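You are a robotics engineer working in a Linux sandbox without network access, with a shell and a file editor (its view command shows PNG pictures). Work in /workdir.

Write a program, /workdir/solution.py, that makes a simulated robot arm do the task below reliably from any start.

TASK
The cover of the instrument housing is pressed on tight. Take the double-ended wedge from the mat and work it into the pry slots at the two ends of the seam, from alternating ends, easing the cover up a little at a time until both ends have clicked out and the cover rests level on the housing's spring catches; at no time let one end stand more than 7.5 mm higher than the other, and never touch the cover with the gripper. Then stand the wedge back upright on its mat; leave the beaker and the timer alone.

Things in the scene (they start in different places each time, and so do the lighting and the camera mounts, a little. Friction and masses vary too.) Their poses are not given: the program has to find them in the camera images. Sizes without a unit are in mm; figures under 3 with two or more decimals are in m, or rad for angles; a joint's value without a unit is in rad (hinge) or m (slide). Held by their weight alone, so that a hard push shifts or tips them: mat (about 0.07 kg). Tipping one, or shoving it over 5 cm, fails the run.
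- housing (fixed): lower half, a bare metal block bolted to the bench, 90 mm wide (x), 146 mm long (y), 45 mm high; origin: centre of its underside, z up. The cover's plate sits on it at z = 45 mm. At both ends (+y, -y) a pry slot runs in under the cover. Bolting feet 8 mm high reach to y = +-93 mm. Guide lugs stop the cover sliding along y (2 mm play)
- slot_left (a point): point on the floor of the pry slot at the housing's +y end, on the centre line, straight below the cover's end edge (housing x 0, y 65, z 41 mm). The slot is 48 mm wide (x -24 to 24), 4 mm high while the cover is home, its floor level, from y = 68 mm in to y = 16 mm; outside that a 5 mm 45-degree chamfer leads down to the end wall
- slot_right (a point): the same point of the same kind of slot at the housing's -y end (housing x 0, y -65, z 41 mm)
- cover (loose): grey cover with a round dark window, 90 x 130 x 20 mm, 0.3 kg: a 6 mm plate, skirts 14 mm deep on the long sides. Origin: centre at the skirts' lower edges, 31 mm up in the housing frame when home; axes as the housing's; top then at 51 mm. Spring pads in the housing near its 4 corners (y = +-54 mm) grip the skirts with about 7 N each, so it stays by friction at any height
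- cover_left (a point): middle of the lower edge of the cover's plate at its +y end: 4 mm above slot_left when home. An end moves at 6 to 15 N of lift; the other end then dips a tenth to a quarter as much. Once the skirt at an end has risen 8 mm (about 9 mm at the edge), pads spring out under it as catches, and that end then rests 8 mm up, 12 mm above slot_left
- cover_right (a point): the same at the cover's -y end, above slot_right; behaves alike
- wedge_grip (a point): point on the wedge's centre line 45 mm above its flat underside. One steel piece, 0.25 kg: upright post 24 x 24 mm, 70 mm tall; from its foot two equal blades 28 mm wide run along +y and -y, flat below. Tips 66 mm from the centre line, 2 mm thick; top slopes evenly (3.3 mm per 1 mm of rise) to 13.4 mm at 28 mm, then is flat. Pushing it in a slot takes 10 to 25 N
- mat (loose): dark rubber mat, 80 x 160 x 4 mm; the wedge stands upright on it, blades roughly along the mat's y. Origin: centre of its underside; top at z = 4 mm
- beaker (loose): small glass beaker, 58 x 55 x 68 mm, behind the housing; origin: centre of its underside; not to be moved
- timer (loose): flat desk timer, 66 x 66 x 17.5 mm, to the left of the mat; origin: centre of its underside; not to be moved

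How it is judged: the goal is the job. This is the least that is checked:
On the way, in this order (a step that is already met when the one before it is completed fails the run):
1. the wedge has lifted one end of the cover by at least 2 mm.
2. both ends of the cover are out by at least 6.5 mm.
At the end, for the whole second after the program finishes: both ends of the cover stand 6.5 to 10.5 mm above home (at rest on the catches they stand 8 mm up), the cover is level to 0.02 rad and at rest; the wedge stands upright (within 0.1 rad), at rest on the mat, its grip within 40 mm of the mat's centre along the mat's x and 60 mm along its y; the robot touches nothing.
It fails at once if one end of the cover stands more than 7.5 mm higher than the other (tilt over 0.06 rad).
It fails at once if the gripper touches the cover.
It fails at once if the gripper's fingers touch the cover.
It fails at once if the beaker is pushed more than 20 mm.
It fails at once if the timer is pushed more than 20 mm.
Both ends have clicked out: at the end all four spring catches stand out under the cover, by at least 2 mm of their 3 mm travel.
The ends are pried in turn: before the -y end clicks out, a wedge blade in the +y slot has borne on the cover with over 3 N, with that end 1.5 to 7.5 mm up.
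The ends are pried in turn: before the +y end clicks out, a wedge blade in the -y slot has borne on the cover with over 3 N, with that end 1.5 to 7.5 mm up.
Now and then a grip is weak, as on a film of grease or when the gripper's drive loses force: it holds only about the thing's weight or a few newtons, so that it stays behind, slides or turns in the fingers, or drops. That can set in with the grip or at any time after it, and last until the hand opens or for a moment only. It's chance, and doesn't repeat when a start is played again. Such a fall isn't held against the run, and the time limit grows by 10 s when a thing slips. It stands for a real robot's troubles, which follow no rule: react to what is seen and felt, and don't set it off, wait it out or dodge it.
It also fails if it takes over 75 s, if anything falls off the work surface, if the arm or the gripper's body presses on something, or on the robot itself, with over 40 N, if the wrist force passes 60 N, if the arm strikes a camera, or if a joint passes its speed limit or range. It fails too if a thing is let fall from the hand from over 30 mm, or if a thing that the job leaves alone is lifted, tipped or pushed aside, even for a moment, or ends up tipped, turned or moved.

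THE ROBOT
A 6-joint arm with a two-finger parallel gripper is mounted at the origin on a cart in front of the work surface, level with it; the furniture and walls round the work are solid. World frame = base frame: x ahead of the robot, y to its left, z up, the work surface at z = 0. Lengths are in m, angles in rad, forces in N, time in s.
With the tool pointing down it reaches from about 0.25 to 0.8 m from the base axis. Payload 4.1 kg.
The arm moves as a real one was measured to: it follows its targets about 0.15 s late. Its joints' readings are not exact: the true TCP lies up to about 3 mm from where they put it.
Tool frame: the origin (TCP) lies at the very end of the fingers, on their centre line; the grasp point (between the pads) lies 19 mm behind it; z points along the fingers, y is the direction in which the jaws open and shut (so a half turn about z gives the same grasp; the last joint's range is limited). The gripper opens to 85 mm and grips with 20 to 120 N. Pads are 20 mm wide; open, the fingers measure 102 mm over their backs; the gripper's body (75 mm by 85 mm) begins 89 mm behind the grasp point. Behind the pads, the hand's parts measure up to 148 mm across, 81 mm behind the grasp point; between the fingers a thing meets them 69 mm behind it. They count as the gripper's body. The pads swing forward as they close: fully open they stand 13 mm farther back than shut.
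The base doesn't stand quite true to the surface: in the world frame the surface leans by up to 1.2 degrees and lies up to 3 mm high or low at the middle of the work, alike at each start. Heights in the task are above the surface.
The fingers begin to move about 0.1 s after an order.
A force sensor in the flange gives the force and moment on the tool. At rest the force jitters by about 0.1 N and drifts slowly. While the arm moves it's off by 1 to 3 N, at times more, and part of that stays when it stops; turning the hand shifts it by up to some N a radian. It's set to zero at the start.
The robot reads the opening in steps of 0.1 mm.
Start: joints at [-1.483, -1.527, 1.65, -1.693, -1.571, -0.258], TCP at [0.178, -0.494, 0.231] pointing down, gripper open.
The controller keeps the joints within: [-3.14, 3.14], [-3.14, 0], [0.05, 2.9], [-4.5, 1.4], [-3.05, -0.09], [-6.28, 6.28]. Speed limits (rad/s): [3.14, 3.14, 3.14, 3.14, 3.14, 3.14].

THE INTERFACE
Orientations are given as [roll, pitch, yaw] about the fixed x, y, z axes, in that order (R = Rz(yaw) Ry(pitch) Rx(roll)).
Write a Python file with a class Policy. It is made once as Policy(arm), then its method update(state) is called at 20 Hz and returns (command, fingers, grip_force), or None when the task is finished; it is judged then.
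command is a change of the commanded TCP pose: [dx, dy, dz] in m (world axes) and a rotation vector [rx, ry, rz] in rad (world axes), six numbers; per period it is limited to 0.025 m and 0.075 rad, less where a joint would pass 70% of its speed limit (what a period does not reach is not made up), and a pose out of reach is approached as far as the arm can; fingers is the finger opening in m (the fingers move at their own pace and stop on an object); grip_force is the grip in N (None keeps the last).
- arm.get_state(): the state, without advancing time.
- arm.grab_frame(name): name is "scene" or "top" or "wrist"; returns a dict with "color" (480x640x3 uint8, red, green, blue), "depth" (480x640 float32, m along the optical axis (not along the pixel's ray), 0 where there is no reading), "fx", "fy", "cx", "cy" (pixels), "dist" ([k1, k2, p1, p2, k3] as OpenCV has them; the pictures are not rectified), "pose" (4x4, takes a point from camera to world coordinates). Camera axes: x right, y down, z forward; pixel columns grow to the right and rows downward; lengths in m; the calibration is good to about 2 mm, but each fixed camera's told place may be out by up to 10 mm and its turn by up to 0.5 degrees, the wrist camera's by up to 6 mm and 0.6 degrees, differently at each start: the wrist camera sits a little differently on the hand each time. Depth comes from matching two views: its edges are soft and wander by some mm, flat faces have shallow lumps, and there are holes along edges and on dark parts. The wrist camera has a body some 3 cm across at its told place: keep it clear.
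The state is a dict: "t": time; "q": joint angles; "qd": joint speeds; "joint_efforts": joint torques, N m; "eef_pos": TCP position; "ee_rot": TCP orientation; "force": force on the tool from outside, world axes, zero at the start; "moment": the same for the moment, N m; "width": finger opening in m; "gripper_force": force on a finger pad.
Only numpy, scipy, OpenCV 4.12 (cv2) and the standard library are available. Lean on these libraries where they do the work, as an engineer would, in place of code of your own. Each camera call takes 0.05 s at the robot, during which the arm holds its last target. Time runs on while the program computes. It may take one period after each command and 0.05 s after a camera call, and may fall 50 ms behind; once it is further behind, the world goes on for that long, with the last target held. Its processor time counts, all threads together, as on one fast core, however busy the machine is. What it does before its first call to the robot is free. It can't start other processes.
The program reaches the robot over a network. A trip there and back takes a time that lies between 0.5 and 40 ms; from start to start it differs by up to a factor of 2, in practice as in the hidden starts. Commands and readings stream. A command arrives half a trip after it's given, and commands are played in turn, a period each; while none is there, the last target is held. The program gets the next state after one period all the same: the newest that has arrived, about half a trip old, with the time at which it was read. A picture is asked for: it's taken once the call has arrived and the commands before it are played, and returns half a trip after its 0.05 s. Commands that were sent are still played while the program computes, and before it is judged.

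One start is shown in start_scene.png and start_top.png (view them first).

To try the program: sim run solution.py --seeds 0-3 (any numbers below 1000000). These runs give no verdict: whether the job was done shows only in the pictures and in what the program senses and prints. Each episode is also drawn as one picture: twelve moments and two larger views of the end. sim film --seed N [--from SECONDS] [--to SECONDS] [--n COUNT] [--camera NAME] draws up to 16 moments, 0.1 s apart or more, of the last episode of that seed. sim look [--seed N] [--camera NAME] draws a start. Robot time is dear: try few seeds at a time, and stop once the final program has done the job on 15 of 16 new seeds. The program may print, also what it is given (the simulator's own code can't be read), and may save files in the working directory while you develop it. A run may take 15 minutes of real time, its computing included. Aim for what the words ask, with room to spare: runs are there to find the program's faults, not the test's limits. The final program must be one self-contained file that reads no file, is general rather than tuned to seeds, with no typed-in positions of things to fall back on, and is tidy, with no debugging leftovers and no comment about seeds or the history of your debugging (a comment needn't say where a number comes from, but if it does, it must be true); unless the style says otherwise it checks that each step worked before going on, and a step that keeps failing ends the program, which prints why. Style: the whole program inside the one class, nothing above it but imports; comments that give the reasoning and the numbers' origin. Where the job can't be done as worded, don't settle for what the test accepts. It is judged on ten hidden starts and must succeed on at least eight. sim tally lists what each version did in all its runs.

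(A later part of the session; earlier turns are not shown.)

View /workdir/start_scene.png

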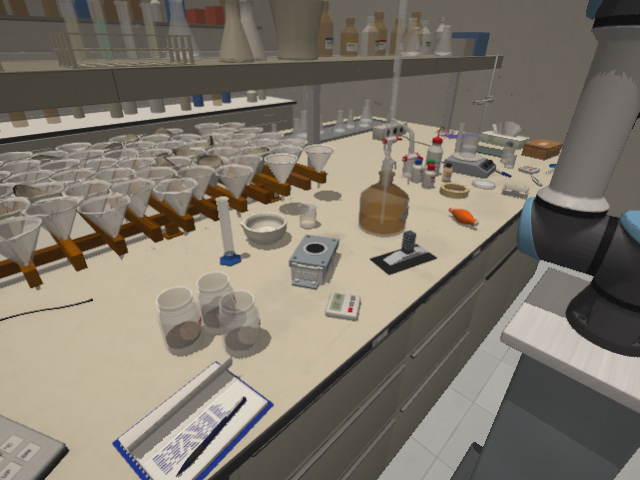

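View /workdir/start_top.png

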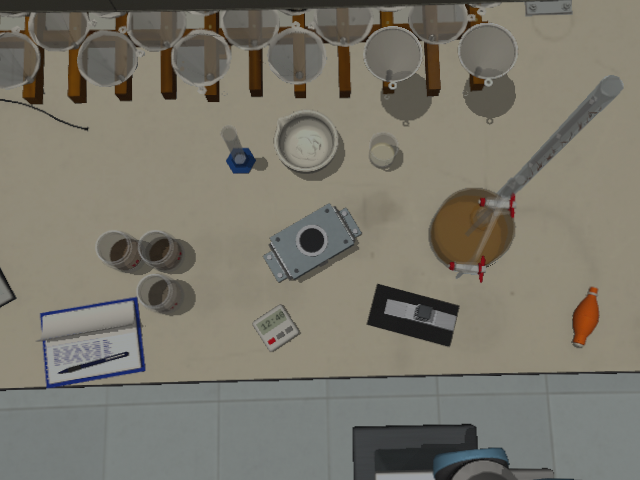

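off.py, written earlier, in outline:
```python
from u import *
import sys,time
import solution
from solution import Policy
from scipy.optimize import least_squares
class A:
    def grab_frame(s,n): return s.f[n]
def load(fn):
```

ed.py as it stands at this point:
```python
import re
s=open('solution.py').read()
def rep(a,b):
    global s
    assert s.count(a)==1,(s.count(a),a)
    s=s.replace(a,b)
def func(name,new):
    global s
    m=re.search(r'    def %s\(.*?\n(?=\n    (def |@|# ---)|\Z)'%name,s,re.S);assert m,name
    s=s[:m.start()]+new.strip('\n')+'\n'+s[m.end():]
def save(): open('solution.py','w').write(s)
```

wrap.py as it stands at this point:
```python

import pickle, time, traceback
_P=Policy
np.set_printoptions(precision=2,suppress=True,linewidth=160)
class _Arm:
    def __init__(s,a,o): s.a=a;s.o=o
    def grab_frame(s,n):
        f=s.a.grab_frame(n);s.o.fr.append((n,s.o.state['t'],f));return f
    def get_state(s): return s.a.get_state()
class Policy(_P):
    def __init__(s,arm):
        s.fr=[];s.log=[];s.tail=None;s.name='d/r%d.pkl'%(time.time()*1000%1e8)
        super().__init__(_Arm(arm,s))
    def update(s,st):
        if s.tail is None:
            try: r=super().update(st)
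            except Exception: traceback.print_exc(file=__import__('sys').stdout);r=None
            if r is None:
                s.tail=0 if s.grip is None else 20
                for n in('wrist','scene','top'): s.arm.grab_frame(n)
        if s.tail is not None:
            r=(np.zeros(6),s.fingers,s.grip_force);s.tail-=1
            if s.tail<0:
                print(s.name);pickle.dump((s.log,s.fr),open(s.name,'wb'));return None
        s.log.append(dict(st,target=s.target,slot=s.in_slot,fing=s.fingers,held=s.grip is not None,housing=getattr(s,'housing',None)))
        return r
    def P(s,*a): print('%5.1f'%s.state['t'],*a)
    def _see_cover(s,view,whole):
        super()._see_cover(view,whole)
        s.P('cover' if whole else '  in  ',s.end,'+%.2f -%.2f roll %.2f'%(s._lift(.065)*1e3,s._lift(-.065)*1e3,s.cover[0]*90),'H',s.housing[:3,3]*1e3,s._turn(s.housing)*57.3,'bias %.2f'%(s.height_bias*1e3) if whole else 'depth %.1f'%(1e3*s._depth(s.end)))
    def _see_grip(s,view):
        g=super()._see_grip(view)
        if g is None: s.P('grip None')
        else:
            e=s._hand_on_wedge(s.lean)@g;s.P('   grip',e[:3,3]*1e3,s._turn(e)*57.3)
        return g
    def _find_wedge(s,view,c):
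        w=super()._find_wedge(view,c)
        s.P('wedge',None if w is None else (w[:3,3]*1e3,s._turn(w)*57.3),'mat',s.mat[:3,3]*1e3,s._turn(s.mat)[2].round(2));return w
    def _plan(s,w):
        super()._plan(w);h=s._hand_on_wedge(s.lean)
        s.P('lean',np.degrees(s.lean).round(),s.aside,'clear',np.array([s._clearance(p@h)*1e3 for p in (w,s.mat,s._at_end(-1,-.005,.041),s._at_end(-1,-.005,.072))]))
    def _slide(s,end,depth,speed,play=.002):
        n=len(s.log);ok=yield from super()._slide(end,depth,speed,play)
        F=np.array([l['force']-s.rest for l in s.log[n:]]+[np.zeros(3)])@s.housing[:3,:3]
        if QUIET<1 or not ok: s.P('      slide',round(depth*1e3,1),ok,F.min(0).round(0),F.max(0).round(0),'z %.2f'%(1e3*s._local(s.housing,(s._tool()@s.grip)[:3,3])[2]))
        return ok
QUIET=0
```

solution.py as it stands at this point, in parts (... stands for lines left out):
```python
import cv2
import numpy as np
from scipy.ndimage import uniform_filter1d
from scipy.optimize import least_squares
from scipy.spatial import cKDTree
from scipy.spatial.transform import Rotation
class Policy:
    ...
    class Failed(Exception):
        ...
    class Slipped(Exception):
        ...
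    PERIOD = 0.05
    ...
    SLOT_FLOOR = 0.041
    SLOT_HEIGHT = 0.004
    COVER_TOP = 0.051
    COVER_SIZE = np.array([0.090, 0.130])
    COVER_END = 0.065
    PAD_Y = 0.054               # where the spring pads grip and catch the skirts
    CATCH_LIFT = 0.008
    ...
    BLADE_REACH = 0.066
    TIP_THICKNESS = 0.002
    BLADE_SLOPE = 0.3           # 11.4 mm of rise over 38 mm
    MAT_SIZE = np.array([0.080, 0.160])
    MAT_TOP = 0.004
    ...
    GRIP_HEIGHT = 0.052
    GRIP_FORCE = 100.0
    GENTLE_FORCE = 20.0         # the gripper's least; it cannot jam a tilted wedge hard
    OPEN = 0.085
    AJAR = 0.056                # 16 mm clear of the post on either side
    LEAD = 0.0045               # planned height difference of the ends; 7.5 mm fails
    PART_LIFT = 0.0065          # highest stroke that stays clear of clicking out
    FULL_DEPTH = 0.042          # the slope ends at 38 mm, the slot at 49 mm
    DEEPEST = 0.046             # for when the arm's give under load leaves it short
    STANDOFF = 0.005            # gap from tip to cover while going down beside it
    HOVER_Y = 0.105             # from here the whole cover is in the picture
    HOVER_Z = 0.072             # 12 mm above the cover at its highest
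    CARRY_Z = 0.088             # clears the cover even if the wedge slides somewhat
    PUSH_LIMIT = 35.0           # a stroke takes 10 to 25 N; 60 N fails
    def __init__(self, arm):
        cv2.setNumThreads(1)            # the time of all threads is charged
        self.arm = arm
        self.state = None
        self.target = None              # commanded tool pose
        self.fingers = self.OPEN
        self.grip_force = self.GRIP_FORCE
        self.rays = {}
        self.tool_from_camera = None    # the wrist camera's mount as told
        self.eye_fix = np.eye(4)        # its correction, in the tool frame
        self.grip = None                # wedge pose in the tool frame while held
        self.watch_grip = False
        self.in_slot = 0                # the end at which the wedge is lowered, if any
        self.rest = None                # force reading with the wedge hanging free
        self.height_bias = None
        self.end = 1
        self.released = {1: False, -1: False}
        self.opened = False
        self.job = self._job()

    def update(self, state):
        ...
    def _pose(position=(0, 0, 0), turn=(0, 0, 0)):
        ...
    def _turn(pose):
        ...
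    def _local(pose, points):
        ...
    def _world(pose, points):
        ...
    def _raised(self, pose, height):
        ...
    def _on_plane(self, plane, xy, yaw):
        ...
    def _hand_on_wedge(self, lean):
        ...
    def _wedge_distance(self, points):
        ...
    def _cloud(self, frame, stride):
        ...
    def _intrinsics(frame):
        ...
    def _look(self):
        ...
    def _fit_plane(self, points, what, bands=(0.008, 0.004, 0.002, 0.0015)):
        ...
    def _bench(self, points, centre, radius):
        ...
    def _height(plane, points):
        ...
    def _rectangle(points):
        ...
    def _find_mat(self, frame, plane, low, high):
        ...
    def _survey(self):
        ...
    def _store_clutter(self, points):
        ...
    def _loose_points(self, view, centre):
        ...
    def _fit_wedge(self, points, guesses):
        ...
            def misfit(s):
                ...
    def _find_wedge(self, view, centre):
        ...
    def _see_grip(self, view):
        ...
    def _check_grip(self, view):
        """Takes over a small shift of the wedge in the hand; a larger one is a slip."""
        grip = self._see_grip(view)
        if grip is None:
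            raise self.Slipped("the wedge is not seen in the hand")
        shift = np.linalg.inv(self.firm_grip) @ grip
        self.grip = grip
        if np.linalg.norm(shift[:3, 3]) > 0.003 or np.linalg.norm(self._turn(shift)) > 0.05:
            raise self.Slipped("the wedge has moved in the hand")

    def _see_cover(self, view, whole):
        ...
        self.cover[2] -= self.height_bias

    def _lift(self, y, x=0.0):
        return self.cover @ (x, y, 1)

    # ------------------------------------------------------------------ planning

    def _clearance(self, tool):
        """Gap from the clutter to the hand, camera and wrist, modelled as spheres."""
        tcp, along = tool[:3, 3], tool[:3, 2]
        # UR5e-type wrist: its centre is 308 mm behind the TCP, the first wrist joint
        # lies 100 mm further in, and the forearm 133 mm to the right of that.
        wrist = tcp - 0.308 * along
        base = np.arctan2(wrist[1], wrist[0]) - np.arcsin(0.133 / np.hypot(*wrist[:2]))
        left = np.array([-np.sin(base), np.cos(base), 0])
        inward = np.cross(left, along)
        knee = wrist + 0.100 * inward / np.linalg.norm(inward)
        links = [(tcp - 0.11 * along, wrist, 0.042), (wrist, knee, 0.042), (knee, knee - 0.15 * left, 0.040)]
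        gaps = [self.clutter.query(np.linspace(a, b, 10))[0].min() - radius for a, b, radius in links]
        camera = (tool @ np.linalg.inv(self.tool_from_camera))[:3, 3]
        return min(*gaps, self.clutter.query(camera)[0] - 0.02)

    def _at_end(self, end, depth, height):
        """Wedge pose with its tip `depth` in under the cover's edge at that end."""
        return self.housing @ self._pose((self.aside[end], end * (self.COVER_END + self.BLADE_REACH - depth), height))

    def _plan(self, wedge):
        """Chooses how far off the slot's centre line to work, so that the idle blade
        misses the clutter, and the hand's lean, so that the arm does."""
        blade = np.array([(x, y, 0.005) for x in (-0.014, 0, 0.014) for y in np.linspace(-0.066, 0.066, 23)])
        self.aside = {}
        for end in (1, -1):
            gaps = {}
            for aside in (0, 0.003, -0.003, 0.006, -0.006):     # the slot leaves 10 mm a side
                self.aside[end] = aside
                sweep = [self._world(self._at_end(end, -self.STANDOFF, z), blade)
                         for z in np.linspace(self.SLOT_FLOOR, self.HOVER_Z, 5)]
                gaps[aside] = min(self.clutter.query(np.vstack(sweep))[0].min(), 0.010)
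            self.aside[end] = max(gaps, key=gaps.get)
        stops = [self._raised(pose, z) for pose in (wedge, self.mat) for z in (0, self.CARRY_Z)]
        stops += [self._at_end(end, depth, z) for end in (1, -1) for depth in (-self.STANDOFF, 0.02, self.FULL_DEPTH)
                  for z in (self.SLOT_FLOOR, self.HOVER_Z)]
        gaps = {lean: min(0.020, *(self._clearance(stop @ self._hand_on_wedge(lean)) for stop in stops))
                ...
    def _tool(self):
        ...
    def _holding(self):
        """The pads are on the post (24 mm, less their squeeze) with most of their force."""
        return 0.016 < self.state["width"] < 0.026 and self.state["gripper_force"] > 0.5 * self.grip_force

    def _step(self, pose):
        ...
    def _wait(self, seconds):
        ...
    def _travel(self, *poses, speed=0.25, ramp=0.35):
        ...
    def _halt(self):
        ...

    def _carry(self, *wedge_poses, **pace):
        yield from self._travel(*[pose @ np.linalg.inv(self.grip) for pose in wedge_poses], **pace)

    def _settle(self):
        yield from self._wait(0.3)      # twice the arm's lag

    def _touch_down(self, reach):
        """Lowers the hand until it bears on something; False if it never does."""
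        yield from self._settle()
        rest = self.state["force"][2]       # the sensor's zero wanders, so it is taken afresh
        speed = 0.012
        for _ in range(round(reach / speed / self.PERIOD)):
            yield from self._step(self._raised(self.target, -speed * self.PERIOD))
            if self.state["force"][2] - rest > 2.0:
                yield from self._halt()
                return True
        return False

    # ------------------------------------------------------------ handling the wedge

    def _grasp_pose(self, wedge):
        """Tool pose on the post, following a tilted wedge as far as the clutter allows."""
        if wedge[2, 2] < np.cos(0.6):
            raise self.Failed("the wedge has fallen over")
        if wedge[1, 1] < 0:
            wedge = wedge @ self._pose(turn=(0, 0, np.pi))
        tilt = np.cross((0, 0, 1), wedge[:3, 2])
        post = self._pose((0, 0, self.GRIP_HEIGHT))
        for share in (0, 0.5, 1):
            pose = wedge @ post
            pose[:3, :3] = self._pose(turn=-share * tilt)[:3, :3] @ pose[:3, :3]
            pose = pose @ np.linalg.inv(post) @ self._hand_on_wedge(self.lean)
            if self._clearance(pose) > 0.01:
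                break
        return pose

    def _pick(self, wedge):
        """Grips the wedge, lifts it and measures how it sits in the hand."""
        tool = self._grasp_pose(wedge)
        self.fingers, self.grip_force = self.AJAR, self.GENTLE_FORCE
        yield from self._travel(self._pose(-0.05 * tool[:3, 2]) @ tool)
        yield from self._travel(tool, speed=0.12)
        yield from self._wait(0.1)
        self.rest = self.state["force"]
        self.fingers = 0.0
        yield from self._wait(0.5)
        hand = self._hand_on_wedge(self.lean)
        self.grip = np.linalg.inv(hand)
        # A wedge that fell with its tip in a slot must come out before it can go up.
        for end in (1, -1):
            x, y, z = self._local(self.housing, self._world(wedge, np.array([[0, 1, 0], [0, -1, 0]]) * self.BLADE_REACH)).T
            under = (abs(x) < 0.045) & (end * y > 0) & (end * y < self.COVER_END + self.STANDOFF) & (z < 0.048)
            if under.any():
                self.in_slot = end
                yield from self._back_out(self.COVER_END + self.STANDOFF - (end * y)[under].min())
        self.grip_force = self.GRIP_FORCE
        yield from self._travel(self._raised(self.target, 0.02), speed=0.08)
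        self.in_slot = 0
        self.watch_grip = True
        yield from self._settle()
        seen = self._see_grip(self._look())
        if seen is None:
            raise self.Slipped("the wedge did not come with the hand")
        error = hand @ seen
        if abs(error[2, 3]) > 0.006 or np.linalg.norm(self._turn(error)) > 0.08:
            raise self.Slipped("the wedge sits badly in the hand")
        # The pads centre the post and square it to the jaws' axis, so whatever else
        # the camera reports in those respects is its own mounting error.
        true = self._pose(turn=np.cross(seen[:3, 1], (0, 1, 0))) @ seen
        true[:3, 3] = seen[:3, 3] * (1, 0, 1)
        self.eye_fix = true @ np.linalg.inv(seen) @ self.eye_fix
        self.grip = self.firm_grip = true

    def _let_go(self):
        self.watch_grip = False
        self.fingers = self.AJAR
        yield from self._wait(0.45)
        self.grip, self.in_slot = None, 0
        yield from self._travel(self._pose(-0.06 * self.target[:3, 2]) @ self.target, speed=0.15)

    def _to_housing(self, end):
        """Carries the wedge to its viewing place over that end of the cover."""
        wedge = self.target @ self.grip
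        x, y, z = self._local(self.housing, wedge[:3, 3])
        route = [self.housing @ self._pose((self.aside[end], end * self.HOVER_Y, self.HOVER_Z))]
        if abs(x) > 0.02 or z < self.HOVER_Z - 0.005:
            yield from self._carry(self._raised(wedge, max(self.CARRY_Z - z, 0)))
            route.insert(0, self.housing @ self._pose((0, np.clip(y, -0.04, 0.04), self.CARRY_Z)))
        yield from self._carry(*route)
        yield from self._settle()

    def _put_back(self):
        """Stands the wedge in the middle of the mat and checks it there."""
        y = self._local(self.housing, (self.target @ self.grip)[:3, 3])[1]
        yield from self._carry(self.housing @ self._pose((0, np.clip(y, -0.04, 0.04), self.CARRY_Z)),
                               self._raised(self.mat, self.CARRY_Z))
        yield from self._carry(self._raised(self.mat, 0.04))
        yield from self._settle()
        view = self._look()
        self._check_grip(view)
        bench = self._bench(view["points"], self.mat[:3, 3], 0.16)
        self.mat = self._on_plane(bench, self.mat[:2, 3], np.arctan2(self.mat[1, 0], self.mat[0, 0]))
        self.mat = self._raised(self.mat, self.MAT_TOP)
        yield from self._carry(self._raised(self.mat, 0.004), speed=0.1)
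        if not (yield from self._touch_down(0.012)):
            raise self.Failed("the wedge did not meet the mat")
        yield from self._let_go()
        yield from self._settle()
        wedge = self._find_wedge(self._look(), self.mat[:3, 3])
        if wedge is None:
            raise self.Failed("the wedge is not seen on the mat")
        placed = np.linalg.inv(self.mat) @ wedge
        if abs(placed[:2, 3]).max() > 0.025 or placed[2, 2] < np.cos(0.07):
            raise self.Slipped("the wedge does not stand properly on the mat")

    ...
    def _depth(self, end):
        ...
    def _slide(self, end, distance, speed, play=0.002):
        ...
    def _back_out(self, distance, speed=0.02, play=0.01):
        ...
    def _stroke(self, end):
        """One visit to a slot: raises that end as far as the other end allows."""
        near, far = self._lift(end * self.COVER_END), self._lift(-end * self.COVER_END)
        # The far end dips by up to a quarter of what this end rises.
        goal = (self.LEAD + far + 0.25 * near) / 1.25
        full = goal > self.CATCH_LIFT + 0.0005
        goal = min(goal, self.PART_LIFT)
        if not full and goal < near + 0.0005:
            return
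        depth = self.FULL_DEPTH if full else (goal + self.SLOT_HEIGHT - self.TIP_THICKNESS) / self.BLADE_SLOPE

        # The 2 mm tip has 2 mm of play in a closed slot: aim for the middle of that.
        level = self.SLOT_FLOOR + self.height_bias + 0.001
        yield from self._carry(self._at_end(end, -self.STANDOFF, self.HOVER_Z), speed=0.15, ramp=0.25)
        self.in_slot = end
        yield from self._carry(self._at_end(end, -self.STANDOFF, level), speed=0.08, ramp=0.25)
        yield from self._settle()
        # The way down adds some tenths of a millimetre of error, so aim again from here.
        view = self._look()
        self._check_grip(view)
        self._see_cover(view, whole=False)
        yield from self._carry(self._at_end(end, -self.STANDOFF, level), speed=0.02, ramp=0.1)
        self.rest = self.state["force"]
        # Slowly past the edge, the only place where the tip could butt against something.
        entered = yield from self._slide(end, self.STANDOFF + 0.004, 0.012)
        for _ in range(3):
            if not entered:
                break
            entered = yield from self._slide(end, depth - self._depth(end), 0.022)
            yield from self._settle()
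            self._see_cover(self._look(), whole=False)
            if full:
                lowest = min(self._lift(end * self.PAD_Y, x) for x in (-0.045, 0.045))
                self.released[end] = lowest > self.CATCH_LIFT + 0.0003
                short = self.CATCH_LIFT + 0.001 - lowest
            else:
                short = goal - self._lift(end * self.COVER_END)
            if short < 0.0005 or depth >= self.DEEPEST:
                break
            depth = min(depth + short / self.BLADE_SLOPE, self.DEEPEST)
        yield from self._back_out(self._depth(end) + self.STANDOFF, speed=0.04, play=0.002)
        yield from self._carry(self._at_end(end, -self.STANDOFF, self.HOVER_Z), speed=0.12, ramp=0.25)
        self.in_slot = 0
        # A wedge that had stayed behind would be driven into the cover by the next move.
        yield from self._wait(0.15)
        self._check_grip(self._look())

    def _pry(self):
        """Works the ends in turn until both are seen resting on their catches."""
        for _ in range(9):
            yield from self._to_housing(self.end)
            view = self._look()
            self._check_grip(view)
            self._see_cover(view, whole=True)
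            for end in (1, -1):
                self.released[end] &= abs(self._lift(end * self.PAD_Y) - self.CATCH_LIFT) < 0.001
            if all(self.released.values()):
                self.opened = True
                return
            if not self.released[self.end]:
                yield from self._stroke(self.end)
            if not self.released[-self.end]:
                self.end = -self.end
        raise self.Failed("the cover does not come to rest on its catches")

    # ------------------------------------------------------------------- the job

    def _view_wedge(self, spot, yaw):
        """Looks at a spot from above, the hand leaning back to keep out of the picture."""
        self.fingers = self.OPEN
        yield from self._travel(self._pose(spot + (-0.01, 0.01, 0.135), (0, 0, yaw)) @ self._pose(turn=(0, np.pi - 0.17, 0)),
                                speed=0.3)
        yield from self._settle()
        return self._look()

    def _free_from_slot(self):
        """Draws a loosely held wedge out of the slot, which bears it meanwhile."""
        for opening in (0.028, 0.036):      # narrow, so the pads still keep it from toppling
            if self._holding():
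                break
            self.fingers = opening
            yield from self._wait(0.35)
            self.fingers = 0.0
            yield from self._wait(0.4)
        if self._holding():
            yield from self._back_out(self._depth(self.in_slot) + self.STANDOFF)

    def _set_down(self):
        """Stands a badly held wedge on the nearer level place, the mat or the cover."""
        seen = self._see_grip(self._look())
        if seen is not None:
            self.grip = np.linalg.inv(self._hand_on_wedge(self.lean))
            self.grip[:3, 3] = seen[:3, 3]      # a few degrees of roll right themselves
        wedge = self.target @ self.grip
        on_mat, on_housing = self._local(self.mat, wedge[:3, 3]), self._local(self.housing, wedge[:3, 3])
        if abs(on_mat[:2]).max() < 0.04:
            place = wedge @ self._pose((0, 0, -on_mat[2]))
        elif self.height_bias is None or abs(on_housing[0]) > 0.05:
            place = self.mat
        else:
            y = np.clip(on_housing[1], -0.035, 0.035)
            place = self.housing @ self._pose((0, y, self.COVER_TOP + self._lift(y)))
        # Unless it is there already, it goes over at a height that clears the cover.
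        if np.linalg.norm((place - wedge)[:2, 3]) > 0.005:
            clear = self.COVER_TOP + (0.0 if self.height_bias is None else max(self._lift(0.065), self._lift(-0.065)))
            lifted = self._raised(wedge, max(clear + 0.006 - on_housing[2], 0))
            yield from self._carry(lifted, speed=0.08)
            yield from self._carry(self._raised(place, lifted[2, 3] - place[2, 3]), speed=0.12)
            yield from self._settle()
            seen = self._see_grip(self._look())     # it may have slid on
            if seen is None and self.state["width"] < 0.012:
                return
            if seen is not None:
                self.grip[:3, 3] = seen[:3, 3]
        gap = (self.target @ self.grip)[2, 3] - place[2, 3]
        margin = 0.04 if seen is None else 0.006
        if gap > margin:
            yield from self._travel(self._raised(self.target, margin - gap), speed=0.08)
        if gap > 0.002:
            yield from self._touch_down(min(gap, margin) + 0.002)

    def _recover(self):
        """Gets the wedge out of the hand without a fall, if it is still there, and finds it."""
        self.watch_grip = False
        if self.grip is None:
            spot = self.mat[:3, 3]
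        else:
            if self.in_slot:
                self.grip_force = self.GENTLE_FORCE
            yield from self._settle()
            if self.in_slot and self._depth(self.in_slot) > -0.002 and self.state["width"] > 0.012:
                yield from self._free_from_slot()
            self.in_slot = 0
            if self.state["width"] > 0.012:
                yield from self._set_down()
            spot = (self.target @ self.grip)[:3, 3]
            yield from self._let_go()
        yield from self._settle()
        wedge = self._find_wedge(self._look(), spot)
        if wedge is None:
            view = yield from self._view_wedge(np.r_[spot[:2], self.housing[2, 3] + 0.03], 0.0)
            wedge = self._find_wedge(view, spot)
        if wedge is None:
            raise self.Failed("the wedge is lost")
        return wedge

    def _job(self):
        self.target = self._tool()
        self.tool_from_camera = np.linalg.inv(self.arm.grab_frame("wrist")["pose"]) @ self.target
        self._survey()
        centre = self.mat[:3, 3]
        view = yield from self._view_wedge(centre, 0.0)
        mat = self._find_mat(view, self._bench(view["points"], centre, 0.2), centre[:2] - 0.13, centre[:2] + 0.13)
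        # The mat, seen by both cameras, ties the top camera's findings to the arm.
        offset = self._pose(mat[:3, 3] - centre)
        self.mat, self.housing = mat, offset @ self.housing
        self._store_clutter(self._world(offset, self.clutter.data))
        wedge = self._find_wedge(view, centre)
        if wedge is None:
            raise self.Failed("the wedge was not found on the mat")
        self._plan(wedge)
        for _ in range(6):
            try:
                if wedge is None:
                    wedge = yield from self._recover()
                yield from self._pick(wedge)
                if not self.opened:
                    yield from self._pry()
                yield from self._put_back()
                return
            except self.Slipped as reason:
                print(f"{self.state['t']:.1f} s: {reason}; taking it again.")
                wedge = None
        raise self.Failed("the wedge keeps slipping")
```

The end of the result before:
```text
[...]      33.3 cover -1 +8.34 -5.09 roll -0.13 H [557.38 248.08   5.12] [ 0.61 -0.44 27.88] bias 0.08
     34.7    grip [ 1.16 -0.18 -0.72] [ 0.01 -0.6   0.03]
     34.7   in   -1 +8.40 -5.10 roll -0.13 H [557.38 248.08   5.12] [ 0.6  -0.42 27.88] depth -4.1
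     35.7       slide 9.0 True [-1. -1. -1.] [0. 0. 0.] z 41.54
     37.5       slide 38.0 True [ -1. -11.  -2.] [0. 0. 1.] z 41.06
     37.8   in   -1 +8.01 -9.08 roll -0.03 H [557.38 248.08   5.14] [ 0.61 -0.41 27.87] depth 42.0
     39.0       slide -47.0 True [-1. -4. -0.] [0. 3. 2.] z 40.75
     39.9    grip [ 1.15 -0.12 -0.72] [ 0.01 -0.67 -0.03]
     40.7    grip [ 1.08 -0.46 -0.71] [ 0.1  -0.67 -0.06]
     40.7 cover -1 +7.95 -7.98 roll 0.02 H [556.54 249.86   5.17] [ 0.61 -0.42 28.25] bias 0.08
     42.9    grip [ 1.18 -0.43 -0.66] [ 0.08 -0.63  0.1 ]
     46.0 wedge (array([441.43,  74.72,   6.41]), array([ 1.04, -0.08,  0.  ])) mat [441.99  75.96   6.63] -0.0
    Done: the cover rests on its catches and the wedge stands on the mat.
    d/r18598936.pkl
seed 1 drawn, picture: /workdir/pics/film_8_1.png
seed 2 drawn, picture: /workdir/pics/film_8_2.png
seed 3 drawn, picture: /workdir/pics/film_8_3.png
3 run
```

```bash
cd /workdir; cat > a2.py <<'E'
from off import *
np.set_printoptions(precision=0)
for fn in ('d/r18399881.pkl','d/r18598193.pkl','d/r18599206.pkl','d/r18598936.pkl'):
    p,view,log,fr=load(fn);p.aside={1:0,-1:0};print(fn,p.housing[:3,3]*1e3,p._turn(p.housing)*57.3)
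    for name,W in (('slot',p._at_end(-1,-.005,.041)),('flat',p._at_end(-1,-.012,.004)),('lean',p._at_end(-1,-.003,.02)@p._pose(turn=(.3,0,0)))):
        for pitch in ((0,) if name!='lean' else (0,-.15,-.3)):
            post=p._pose((0,0,.052))
            print(' ',name,pitch,np.array([1e3*p._clearance(W@post@p._pose(turn=(pitch,0,0))@np.linalg.inv(post)@p._hand_on_wedge(l)) for l in np.radians([-32,-24,-16,-8,0,8,16,24,32])]))
        if name!='slot':print(' ',name,'across',np.array([1e3*p._clearance(W@p._pose(turn=(0,0,-np.pi/2))@p._hand_on_wedge(l)) for l in np.radians([-32,-24,-16,-8,0,8,16,24,32])]))
E
python3 a2.py
```

```text
d/r18399881.pkl [583. 251.   6.] [ 1. -0. 15.]
  slot 0 [ 15.  21.  25.  23.  22. -18. -20.  16.  56.]
  flat 0 [ -3.  21.  10.  -9.  -6. -20. -25.  13.  53.]
  flat across [ 34.  13.  -8. -11.  -6.  -5.  -8. -19. -32.]
  lean 0 [-37. -37. -21.  -7.   2. -36. -24. -25.  18.]
  lean -0.15 [-23.  -9.   6.  -0.   8. -26. -30.  -6.  27.]
  lean -0.3 [ -3.  22.  15.   1.   8. -20. -28.  11.  48.]
  lean across [ -3.   2.   8.   9.   2. -15. -40. -34. -30.]
d/r18598193.pkl [567. 304.  -1.] [ 1. -0. 36.]
  slot 0 [ 9. -5.  1. 13. 12. 37. 73. 81. 72.]
  flat 0 [ -2. -22. -35. -21.   5.  32.  57.  48.  38.]
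  flat across [ 60.  52.  35.  21.   5. -21. -27. -30. -11.]
  lean 0 [-38. -36. -21. -39. -31.   8.  53.  61.  52.]
  lean -0.15 [-19. -34. -17. -19. -25.  16.  58.  62.  52.]
  lean -0.3 [ -5. -23. -21.  -9.   0.  30.  68.  61.  52.]
  lean across [ 34.  23.  -4. -26. -31. -24.  -4. -18. -34.]
d/r18599206.pkl [571. 255.   9.] [ 1. -0. 17.]
  slot 0 [ 13.  21.  23.  26.  32.  -6. -20.  14.  52.]
  flat 0 [ -3.  18.  20.  -3.  -5. -10. -25.   9.  49.]
  flat across [ 32.  11. -11. -11.  -5.  -3.  -5. -16. -29.]
  lean 0 [-39. -36. -21.  -5.   5. -31. -30.  10.  50.]
  lean -0.15 [-25. -10.  -4.   2.  10. -18. -34.  -0.  42.]
  lean -0.3 [ -6.  13.  13.   5.   8. -11. -30.   6.  47.]
  lean across [ -3.   3.   9.  10.   5. -12. -38. -38. -15.]
d/r18598936.pkl [558. 242.   8.] [ 0. -0. 28.]
  slot 0 [  1.   7.  21.  21.  18. -11.   2.  39.  66.]
  flat 0 [ -8.   5.   0. -15.  -8. -16.  -2.  35.  54.]
  flat across [ 24.   8. -12. -16.  -8.  -4. -16. -38. -35.]
  lean 0 [-38. -37. -15.  -3. -22. -32. -20.  19.  44.]
  lean -0.15 [-39. -16.  -8.  -1.  -2. -39. -17.  24.  56.]
  lean -0.3 [-11.   1.   3.  -2.   5. -20.  -6.  33.  65.]
  lean across [ -5.  -2.   6.  -3. -22. -37. -35. -34. -13.]
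```

```bash
cd /workdir; cat > e3.py <<'E'
from ed import *
func('_clearance','''
    def _clearance(self, tool):
        """Gap from the clutter to the hand, camera, wrist and forearm, modelled as capsules."""
        tcp, across, along = tool[:3, 3], tool[:3, 1], tool[:3, 2]
        # UR5e dimensions: with this hand the wrist's centre is 308 mm behind the TCP; the
        # first wrist joint is 100 mm further in, and the forearm ends 133 mm to its right.
        wrist = tcp - 0.308 * along
        base = np.arctan2(wrist[1], wrist[0]) - np.arcsin(0.133 / np.hypot(*wrist[:2]))
        left = np.array([-np.sin(base), np.cos(base), 0])
        inward = np.cross(left, along)
        joint = wrist + 0.100 * inward / np.linalg.norm(inward)
        cuff = joint - 0.133 * left
        # The elbow closes the triangle of shoulder (163 mm up), upper arm (425) and forearm (392).
        chord = (0, 0, 0.163) - cuff
        span = np.linalg.norm(chord)
        bend = np.arccos(np.clip((span ** 2 + 0.392 ** 2 - 0.425 ** 2) / (2 * span * 0.392), -1, 1))
        elbow = cuff + Rotation.from_rotvec(bend * left).apply(chord) * 0.392 / span
        palm = tcp - 0.1 * along
        camera = (tool @ np.linalg.inv(self.tool_from_camera))[:3, 3]
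        links = [(palm - 0.055 * across, palm + 0.055 * across, 0.02), (camera, camera, 0.02),
                 (palm, wrist, 0.042), (wrist, joint, 0.042), (joint, cuff - 0.017 * left, 0.04),
                 (cuff, elbow, 0.038)]
        return min(self.clutter.query(np.linspace(a, b, 16), distance_upper_bound=0.1)[0].min() - radius
                   for a, b, radius in links)

    def _finger_gap(self, tool):
        """Gap from the half-open fingers to the housing with its cover up."""
        fingers = np.array([(0, y, z) for y in (-0.035, 0, 0.035) for z in (-0.01, -0.03, -0.06)])
        spots = abs(self._local(self.housing, self._world(tool, fingers)))
        return np.linalg.norm(np.maximum(spots - (0.047, 0.073, 0.061), 0), axis=1).min() - 0.013
''')
func('_touch_down','''
    def _touch_down(self, reach, force=2.0):
        """Lowers the hand until it bears on something; False if it never does."""
        yield from self._settle()
        rest = self.state["force"][2]       # the sensor's zero wanders, so it is taken afresh
        stride = 0.014 * self.PERIOD        # slow enough for the arm's lag to add some 20 N at most
        for _ in range(round(reach / stride)):
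            yield from self._step(self._raised(self.target, -stride))
            if self.state["force"][2] - rest > force:
                yield from self._halt()
                return True
        return False
''')
func('_grasp_pose','''
    def _tips(self, wedge):
        """The blades' tips in the housing frame."""
        return self._local(self.housing, self._world(wedge, np.outer((1, -1), (0, self.BLADE_REACH, 0))))

    def _choose_grasp(self, wedge):
        """Tool pose on the post and its lean: the working grasp if there is room for it,
        else the nearest that fits. The pads will square a pitch the hand does not follow."""
        post = self._pose((0, 0, self.GRIP_HEIGHT))
        pitch = np.arcsin(wedge[2, 1])
        leans = sorted(np.r_[self.lean, np.radians(np.arange(-32, 33, 8))], key=lambda lean: abs(lean - self.lean))
        options = []
        for unfollowed in (0, pitch / 2, pitch):
            for lean in leans:
                tool = (wedge @ post @ self._pose(turn=(-unfollowed, 0, 0)) @ np.linalg.inv(post)
                        @ self._hand_on_wedge(lean))
                gap = min(self._finger_gap(tool), self._clearance(tool), self._clearance(self._raised(tool, 0.06)))
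                if gap > (0.012 if options else 0.004):
                    return tool, lean
                options.append((gap, tool, lean))
        gap, tool, lean = max(options, key=lambda option: option[0])
        if gap < 0:
            raise self.Failed("there is no room to grip the wedge")
        return tool, lean
''')
func('_pick','''
    def _pick(self, wedge):
        """Grips the wedge, lifts it and measures how it sits in the hand."""
        if wedge[2, 2] < np.cos(0.6):
            raise self.Failed("the wedge has fallen over")
        if wedge[1, 1] < 0:     # either blade will do; this keeps the camera on the robot's side
            wedge = wedge @ self._pose(turn=(0, 0, np.pi))
        tool, lean = self._choose_grasp(wedge)
        above = self._pose(0.05 * wedge[:3, 2]) @ tool
        self.fingers, self.grip_force = self.AJAR, self.GENTLE_FORCE
        if lean != self.lean or wedge[2, 2] < np.cos(0.1):
            # The hand turns to an unusual attitude over the housing, where there is room.
            turned = tool.copy()
            turned[:3, 3] = self.housing[:3, 3] + (0, 0, 0.15)
            yield from self._travel(self._raised(self.target, max(turned[2, 3] - self.target[2, 3], 0)), turned)
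            yield from self._travel(self._raised(above, turned[2, 3] - above[2, 3]))
        yield from self._travel(above)
        yield from self._travel(tool, speed=0.12)
        yield from self._wait(0.1)
        self.rest = self.state["force"]
        self.fingers = 0.0
        yield from self._wait(0.5)
        self.grip = np.linalg.inv(self._hand_on_wedge(lean))
        # A wedge that fell with its tip in a slot must come out before it can go up.
        for x, y, z in self._tips(wedge):
            if abs(x) < 0.045 and abs(y) < self.COVER_END + 0.003 and 0.03 < z < 0.048:
                yield from self._back_out(np.sign(y), self.COVER_END + self.STANDOFF - abs(y))
        yield from self._travel(self._raised(self.target, 0.02), speed=0.08)
        self.grip_force = self.GRIP_FORCE
        yield from self._settle()
        self.watch_grip = True
        seen = self._see_grip(self._look())
        if seen is None:
            raise self.Slipped("the wedge did not come with the hand")
        error = self._hand_on_wedge(self.lean) @ seen
        # The camera's own error, up to 6 mm, is in both the aim and this picture, and cancels.
        if abs(error[2, 3]) > 0.005 or np.linalg.norm(self._turn(error)) > 0.06 or not self._holding():
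            raise self.Slipped("the wedge is not in the working grip")
        # The pads centre the post and square it to the jaws' axis, so whatever else
        # the camera reports in those respects is its own mounting error.
        true = self._pose(turn=np.cross(seen[:3, 1], (0, 1, 0))) @ seen
        true[:3, 3] = seen[:3, 3] * (1, 0, 1)
        self.eye_fix = true @ np.linalg.inv(seen) @ self.eye_fix
        self.grip = self.firm_grip = true
''')
rep("""        self.grip = grip
        if np.linalg.norm(shift[:3, 3]) > 0.003 or np.linalg.norm(self._turn(shift)) > 0.05:
            raise self.Slipped("the wedge has moved in the hand")
""","""        if np.linalg.norm(shift[:3, 3]) > 0.003 or np.linalg.norm(self._turn(shift)) > 0.05:
            raise self.Slipped("the wedge has moved in the hand")
        self.grip = grip
""")
func('_back_out','''
    def _back_out(self, end, distance, speed=0.02, play=0.01):
        if not (yield from self._slide(end, -distance, speed, play)):
            raise self.Failed("the wedge is stuck in the slot")
        yield from self._wait(0.15)
''')
rep("""        yield from self._back_out(self._depth(end) + self.STANDOFF, speed=0.04, play=0.002)
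""","""        self._next_end(end)
        yield from self._back_out(end, self._depth(end) + self.STANDOFF, speed=0.04, play=0.002)
""")
rep("""        self.in_slot = 0
        # A wedge that had stayed behind would be driven into the cover by the next move.
        yield from self._wait(0.15)
        self._check_grip(self._look())
""","""        # A wedge that had stayed behind would be driven into the cover by the next move.
        yield from self._wait(0.15)
        self._check_grip(self._look())
        self.in_slot = 0

    def _next_end(self, end):
        self.end = end if self.released[-end] else -end
""")
rep("""        if not full and goal < near + 0.0005:
            return
""","""        if self.released[end] or (not full and goal < near + 0.0005):
            self.end = -end
            return
""")
rep("""            if not self.released[self.end]:
                yield from self._stroke(self.end)
            if not self.released[-self.end]:
                self.end = -self.end
""","""            yield from self._stroke(self.end)
""")
rep("        self._next_end(end)\n","        self.end = end if self.released[-end] else -end\n")
func('_next_end','@@');rep("\n@@\n","")
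rep("""        y = self._local(self.housing, (self.target @ self.grip)[:3, 3])[1]
        yield from self._carry(self.housing @ self._pose((0, np.clip(y, -0.04, 0.04), self.CARRY_Z)),
                               self._raised(self.mat, self.CARRY_Z))
""","""        wedge = self.target @ self.grip
        x, y, z = self._local(self.housing, wedge[:3, 3])
        route = [self._raised(self.mat, self.CARRY_Z)]
        if x > -0.06:       # by way of the cover's middle: the straight line passes the clutter
            route.insert(0, self.housing @ self._pose((0, np.clip(y, -0.04, 0.04), self.CARRY_Z)))
        if z < self.HOVER_Z - 0.005:
            yield from self._carry(self._raised(wedge, self.CARRY_Z - z))
        yield from self._carry(*route)
""")
func('_view_wedge','''
    def _view_wedge(self, spot):
        """Looks at a spot from above, the hand leaning back to keep out of the picture."""
        poses = [self._pose(spot + (-0.01, aside, 0.135), (0, np.pi - 0.17, 0)) for aside in (0.01, 0.05, -0.03, 0.09)]
        self.fingers = self.OPEN
        yield from self._travel(max(poses, key=lambda pose: min(self._clearance(pose), 0.035)), speed=0.3)
        yield from self._settle()
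        return self._look()
''')
rep("self._view_wedge(centre, 0.0)","self._view_wedge(centre)")
func('_free_from_slot','''
    def _follow_slip(self):
        """Pose of a wedge that has slid in the fingers, or None if it is not seen there.
        Only its place is taken into the grip: a turn rights itself when it is stood down."""
        seen = self._see_grip(self._look())
        if seen is None:
            return None
        self.grip = self.grip.copy()
        self.grip[:3, 3] = seen[:3, 3]
        return self.target @ seen

    def _regrip_in_slot(self, end):
        """Takes a fresh grip while the slot's floor bears the wedge, and draws it out."""
        if self._depth(end) < -0.002:
            wedge = self._follow_slip()
            slid = (self.grip - self.firm_grip)[2, 3]
            if wedge is None or slid < 0.003 or abs(self._tips(wedge)[:, 2] - self.SLOT_FLOOR + 0.002).max() > 0.005:
                return      # it is not caught on the slot's lip
            if (yield from self._touch_down(slid, force=6.0)):
                return      # the grip is firm again
            self.grip = self.firm_grip
            yield from self._slide(end, 0.005 - self._depth(end), 0.012)
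            yield from self._settle()
        elif self._holding():
            yield from self._back_out(end, self._depth(end) + self.STANDOFF)
            return
        self.grip_force = self.GENTLE_FORCE
        for opening in (0.030, 0.038):      # narrow, so the pads still keep it from toppling
            self.fingers = opening
            yield from self._wait(0.35)
            self.fingers = 0.0
            yield from self._wait(0.4)
            if self.state["gripper_force"] > 0.5 * self.GENTLE_FORCE:
                break
        yield from self._back_out(end, self._depth(end) + self.STANDOFF)
''')
func('_set_down','''
    def _set_down(self):
        """Stands a badly held wedge on the nearer level place, the mat or the cover."""
        self.grip_force = self.GRIP_FORCE
        seen = self._follow_slip()
        wedge = self.target @ self.grip
        on_mat, on_housing = self._local(self.mat, wedge[:3, 3]), self._local(self.housing, wedge[:3, 3])
        if abs(on_mat[:2]).max() < 0.04:
            place = self._raised(wedge, -on_mat[2])
        else:
            lowest = self._tips(wedge if seen is None else seen)[:, 2].min()
            if self.height_bias is None or on_housing[0] < -0.06:
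                place, roof = self.mat, self.COVER_TOP + 0.009
            else:
                y = np.clip(on_housing[1], -0.035, 0.035)
                place = self.housing @ self._pose((0, y, self.COVER_TOP + self._lift(y)))
                roof = self.COVER_TOP + self._lift(np.sign(y) * self.COVER_END)
            if lowest < roof + 0.002:
                yield from self._travel(self._raised(self.target, roof + 0.008 - lowest), speed=0.1)
                yield from self._wait(0.15)
                seen = self._follow_slip()
                if seen is None or self._tips(seen)[:, 2].min() < roof - 0.008:
                    return      # it stayed behind, so something already bears it
            # It keeps its attitude on the way, and is turned upright where there is room.
            wedge = self.target @ self.grip
            wedge[:2, 3] = place[:2, 3]
            yield from self._carry(wedge, speed=0.12)
            yield from self._carry(self._raised(place, wedge[2, 3] - place[2, 3]), ramp=0.1)
            yield from self._wait(0.2)
            seen = self._follow_slip()
        gap = (self.target @ self.grip)[2, 3] - place[2, 3]
        margin = 0.04 if seen is None else 0.006        # unseen, it may hang by the post's very top
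        if self.state["width"] > self.EMPTY and gap > 0.002:
            yield from self._travel(self._raised(self.target, min(margin - gap, 0)), speed=0.08)
            yield from self._touch_down(min(gap, margin) + 0.002)
''')
func('_recover','''
    def _recover(self):
        """Gets the wedge out of the hand without a fall, if it is still there, and finds it."""
        self.watch_grip = False
        spot = self.mat[:3, 3]
        if self.grip is not None:
            end, self.in_slot = self.in_slot, 0
            if end and self._depth(end) >= -0.002:
                self.grip_force = self.GENTLE_FORCE
            yield from self._settle()
            if end and self.state["width"] > self.EMPTY:
                yield from self._regrip_in_slot(end)
            if self.state["width"] > self.EMPTY:
                yield from self._set_down()
            spot = (self.target @ self.grip)[:3, 3]
            yield from self._let_go()
        yield from self._settle()
        wedge = self._find_wedge(self._look(), spot)
        if wedge is None:
            view = yield from self._view_wedge(np.r_[spot[:2], self.housing[2, 3] + 0.04])
            wedge = self._find_wedge(view, spot)
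        if wedge is None:
            raise self.Failed("the wedge is lost")
        return wedge
''')
rep("        self.grip, self.in_slot = None, 0\n","        self.grip = None\n")
rep("    AJAR =","    EMPTY = 0.015               # below this opening the 24 mm post is gone\n    AJAR =")
rep("return 0.016 < self.state","return self.EMPTY < self.state")
save()
w=open('wrap.py').read()
w=w.replace("        s.log.append(","""        if s.tail is None: r=s.inject(r)
        s.log.append(""").replace("    def P(s","""    act=None;last=0
    def inject(s,r):
        t=s.state['t']
        if s.act is None and FAULTS and s.watch_grip and t>s.last+2:
            W=s._local(s.housing,(s._tool()@s.grip)[:3,3])*1e3
            v=W-getattr(s,'Wp',W);s.Wp=W
            if FAULTS[0][0](s,*W,v):
                s.act=(t+FAULTS[0][1],FAULTS[0][2]);FAULTS.pop(0);s.P('FAULT at',W)
        if s.act is not None:
            if t>s.act[0] or r[1]>.029: s.act=None;s.last=t
            else: return r[0],s.act[1],r[2]
        return r
    def _choose_grasp(s,w):
        t,l=super()._choose_grasp(w);s.P('grasp lean',np.degrees(l).round(),'clear %.0f fing %.0f'%(s._clearance(t)*1e3,s._finger_gap(t)*1e3),'wedge in H',s._local(s.housing,w[:3,3])*1e3);return t,l
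    def _set_down(s):
        s.P('set down w %.1f gf %.0f'%(s.state['width']*1e3,s.state['gripper_force']));yield from super()._set_down();s.P('set down done')
    def P(s""").replace("QUIET=0","QUIET=1\nFAULTS=[]").replace("            e=s._hand_on_wedge(s.lean)@g;s.P(","            e=s._hand_on_wedge(s.lean)@g\n            if not QUIET or not s.watch_grip or abs(e[2,3])>.003: s.P(").replace("        s.P('cover' if","        if whole or not QUIET or s._depth(s.end)>0: s.P('cover' if")
open('wrap.py','w').write(w)
E
python3 e3.py
cat > f1.txt <<'E'
FAULTS=[(lambda s,x,y,z,v: -110<x<-80 and z>70, 99,.0245),
 (lambda s,x,y,z,v: s.in_slot==1 and y<112 and z<45, 99,.0245),
 (lambda s,x,y,z,v: abs(x)<10 and -30<y<0 and v[1]<0, .15,.0245)]
E
cat > f2.txt <<'E'
FAULTS=[(lambda s,x,y,z,v: s.in_slot==-1 and y<-133 and z<62, 99,.0245),
 (lambda s,x,y,z,v: s.in_slot==-1 and y>-105 and z<45, .2,.0245)]
E
cat solution.py wrap.py f1.txt > dev1.py; cat solution.py wrap.py f2.txt > dev2.py; sim run dev1.py --seeds 4; sim run dev2.py --seeds 5
```

```text
seed 4: ran (13.14 s, 0.79 s of it while the program computed)
  peaks (forces smoothed over 0.04 s; joint_speed as a share of its limit): {'wrist_N': 5.39, 'joint_speed': 0.57}
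  printed:
      3.6 wedge (array([443.3 , 114.45,   0.96]), array([ 0.87, -0.28, -4.23])) mat [443.99 107.92   1.2 ] 0.0
      3.6 lean -4.0 {1: 0, -1: 0} clear [47.22 39.76 23.14 26.46]
      3.6 grasp lean -4.0 clear 47 fing 110 wedge in H [-182.78 -101.62    3.66]
      7.9 FAULT at [-102.34  -74.1    88.32]
    8.1 s: the grip has given way; taking it again.
      8.4 set down w 24.5 gf 1
      8.4    grip [-16.58   0.44 -37.86] [ 0.14 -2.6   3.71]
      9.1 grip None
      9.1 set down done
     10.6 wedge None mat [443.99 107.92   1.2 ] 0.0
     11.6 wedge None mat [443.99 107.92   1.2 ] 0.0
    Stopped: the wedge is lost.
    d/r18866073.pkl
seed 4 drawn, picture: /workdir/pics/film_9_4.png
1 run
seed 5: stopped at 75.00 s: out of time (75.0 s, 2.02 s of it while the program computed)
  peaks (forces smoothed over 0.04 s; joint_speed as a share of its limit): {'wrist_N': 15.39, 'joint_speed': 0.57}
  printed:
      4.8 wedge (array([428.09, 153.78,   1.99]), array([0.87, 0.13, 3.06])) mat [425.99 141.91   1.98] -0.16
      4.8 lean -4.0 {1: 0, -1: 0} clear [78.1  79.68 21.96 21.83]
      4.8 grasp lean -4.0 clear 78 fing 116 wedge in H [-186.41  -70.07    3.84]
     10.6 cover 1 +0.02 --0.02 roll -0.05 H [578.59 284.12   0.84] [ 0.66 -0.32 21.47] bias 0.05
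     14.0   in   1 +1.89 -0.05 roll 0.08 H [578.59 284.12   0.85] [ 0.63 -0.31 21.47] depth 18.7
     14.7   in   1 +3.66 --0.00 roll 0.06 H [578.59 284.12   0.85] [ 0.63 -0.32 21.47] depth 24.3
     18.0 cover -1 +3.54 --0.10 roll -0.13 H [577.55 281.32   0.44] [ 0.64 -0.24 21.42] bias 0.05
     18.9 FAULT at [  -0.24 -135.73   60.6 ]
    19.1 s: the grip has given way; taking it again.
     19.4    grip [ 0.02  2.69 -9.25] [ 3.81 -0.01  0.52]
     19.4 set down w 24.5 gf 16
     19.4    grip [-0.01  2.97 -9.23] [ 3.78 -0.1   0.69]
     20.3    grip [  0.09   0.57 -33.42] [ 1.36 -0.38 -0.11]
     20.3 set down done
     21.9 wedge (array([625.13, 154.56,  16.76]), array([16.33,  3.36, 20.47])) mat [425.99 141.91   1.98] -0.16
     21.9 grasp lean 32.0 clear 13 fing 28 wedge in H [  -1.89 -135.21   17.7 ]
     26.6    grip [33.95 -1.86  6.09] [ -0.   -37.46  -0.4 ]
    26.6 s: the wedge is not in the working grip; taking it again.
     27.0 set down w 19.5 gf 104
     27.0    grip [33.41 -1.55  5.73] [  0.3  -37.8   -1.42]
     27.9    grip [32.99 -1.58  5.33] [  0.08 -38.06  -0.5 ]
     29.7    grip [33.33 -1.74  5.67] [  0.16 -38.04  -0.63]
     30.7 set down done
     32.2 wedge (array([589.12, 251.51,  55.07]), array([ 1.98, -0.42, 20.76])) mat [425.99 141.91   1.98] -0.16
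     32.2 grasp lean -4.0 clear inf fing 23 wedge in H [  0.22 -31.42  54.95]
     35.5    grip [ 2.75 -0.19 -3.93] [ 0.29 -1.53  0.18]
     36.4    grip [ 2.68 -0.51 -3.95] [ 0.2  -1.33 -0.13]
     36.4 cover -1 +2.79 --0.06 roll -0.03 H [578.39 281.43  -0.06] [ 0.35 -0.27 21.47] bias 0.05
     37.9    grip [ 2.65  0.07 -3.94] [-0.03 -1.26 -0.1 ]
     40.2   in   -1 +2.06 -4.23 roll -0.02 H [578.39 281.43  -0.01] [ 0.39 -0.27 21.46] depth 26.1
     40.6 FAULT at [  -0.04 -104.21   41.68]
    40.8 s: the grip has given way; taking it again.
     43.1 set down w 23.1 gf 22
     43.1    grip [ 2.73  0.05 -3.61] [-0.53 -1.33 -0.29]
     43.9    grip [ 2.67 -0.14 -4.1 ] [-0.53 -0.97 -0.15]
     45.4    grip [ 2.64 -0.81 -4.11] [-0.3  -1.3  -0.33]
     46.7 set down done
     48.2 wedge (array([591.11, 247.04,  54.79]), array([-0.18, -0.43, 22.02])) mat [425.99 141.91   1.98] -0.16
     48.2 grasp lean -4.0 clear inf fing 24 wedge in H [ -0.42 -36.34  55.01]
     51.9 cover -1 +1.70 -3.94 roll 0.11 H [577.25 282.15  -0.14] [ 0.28 -0.3  21.15] bias 0.05
     55.6   in   -1 +1.61 -4.42 roll -0.01 H [577.25 282.15  -0.13] [ 0.32 -0.29 21.15] depth 25.8
     56.2   in   -1 +1.46 -5.77 roll -0.02 H [577.25 282.15  -0.17] [ 0.32 -0.27 21.15] depth 30.3
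     59.6 cover 1 +1.35 -5.62 roll -0.07 H [578.29 284.44   1.37] [ 0.31 -0.38 21.59] bias 0.05
     63.5   in   1 +5.09 -5.01 roll -0.03 H [578.29 284.44   1.46] [ 0.29 -0.36 21.59] depth 28.3
     64.2   in   1 +6.50 -4.78 roll -0.18 H [578.29 284.44   1.43] [ 0.28 -0.37 21.59] depth 33.0
     67.7 cover -1 +6.28 -4.68 roll -0.18 H [577.76 281.61  -0.15] [ 0.29 -0.28 21.1 ] bias 0.05
     72.2   in   -1 +5.52 -9.52 roll -0.59 H [577.76 281.61  -0.07] [ 0.3  -0.29 21.1 ] depth 42.0
seed 5 drawn, picture: /workdir/pics/film_10_5.png
1 run
```

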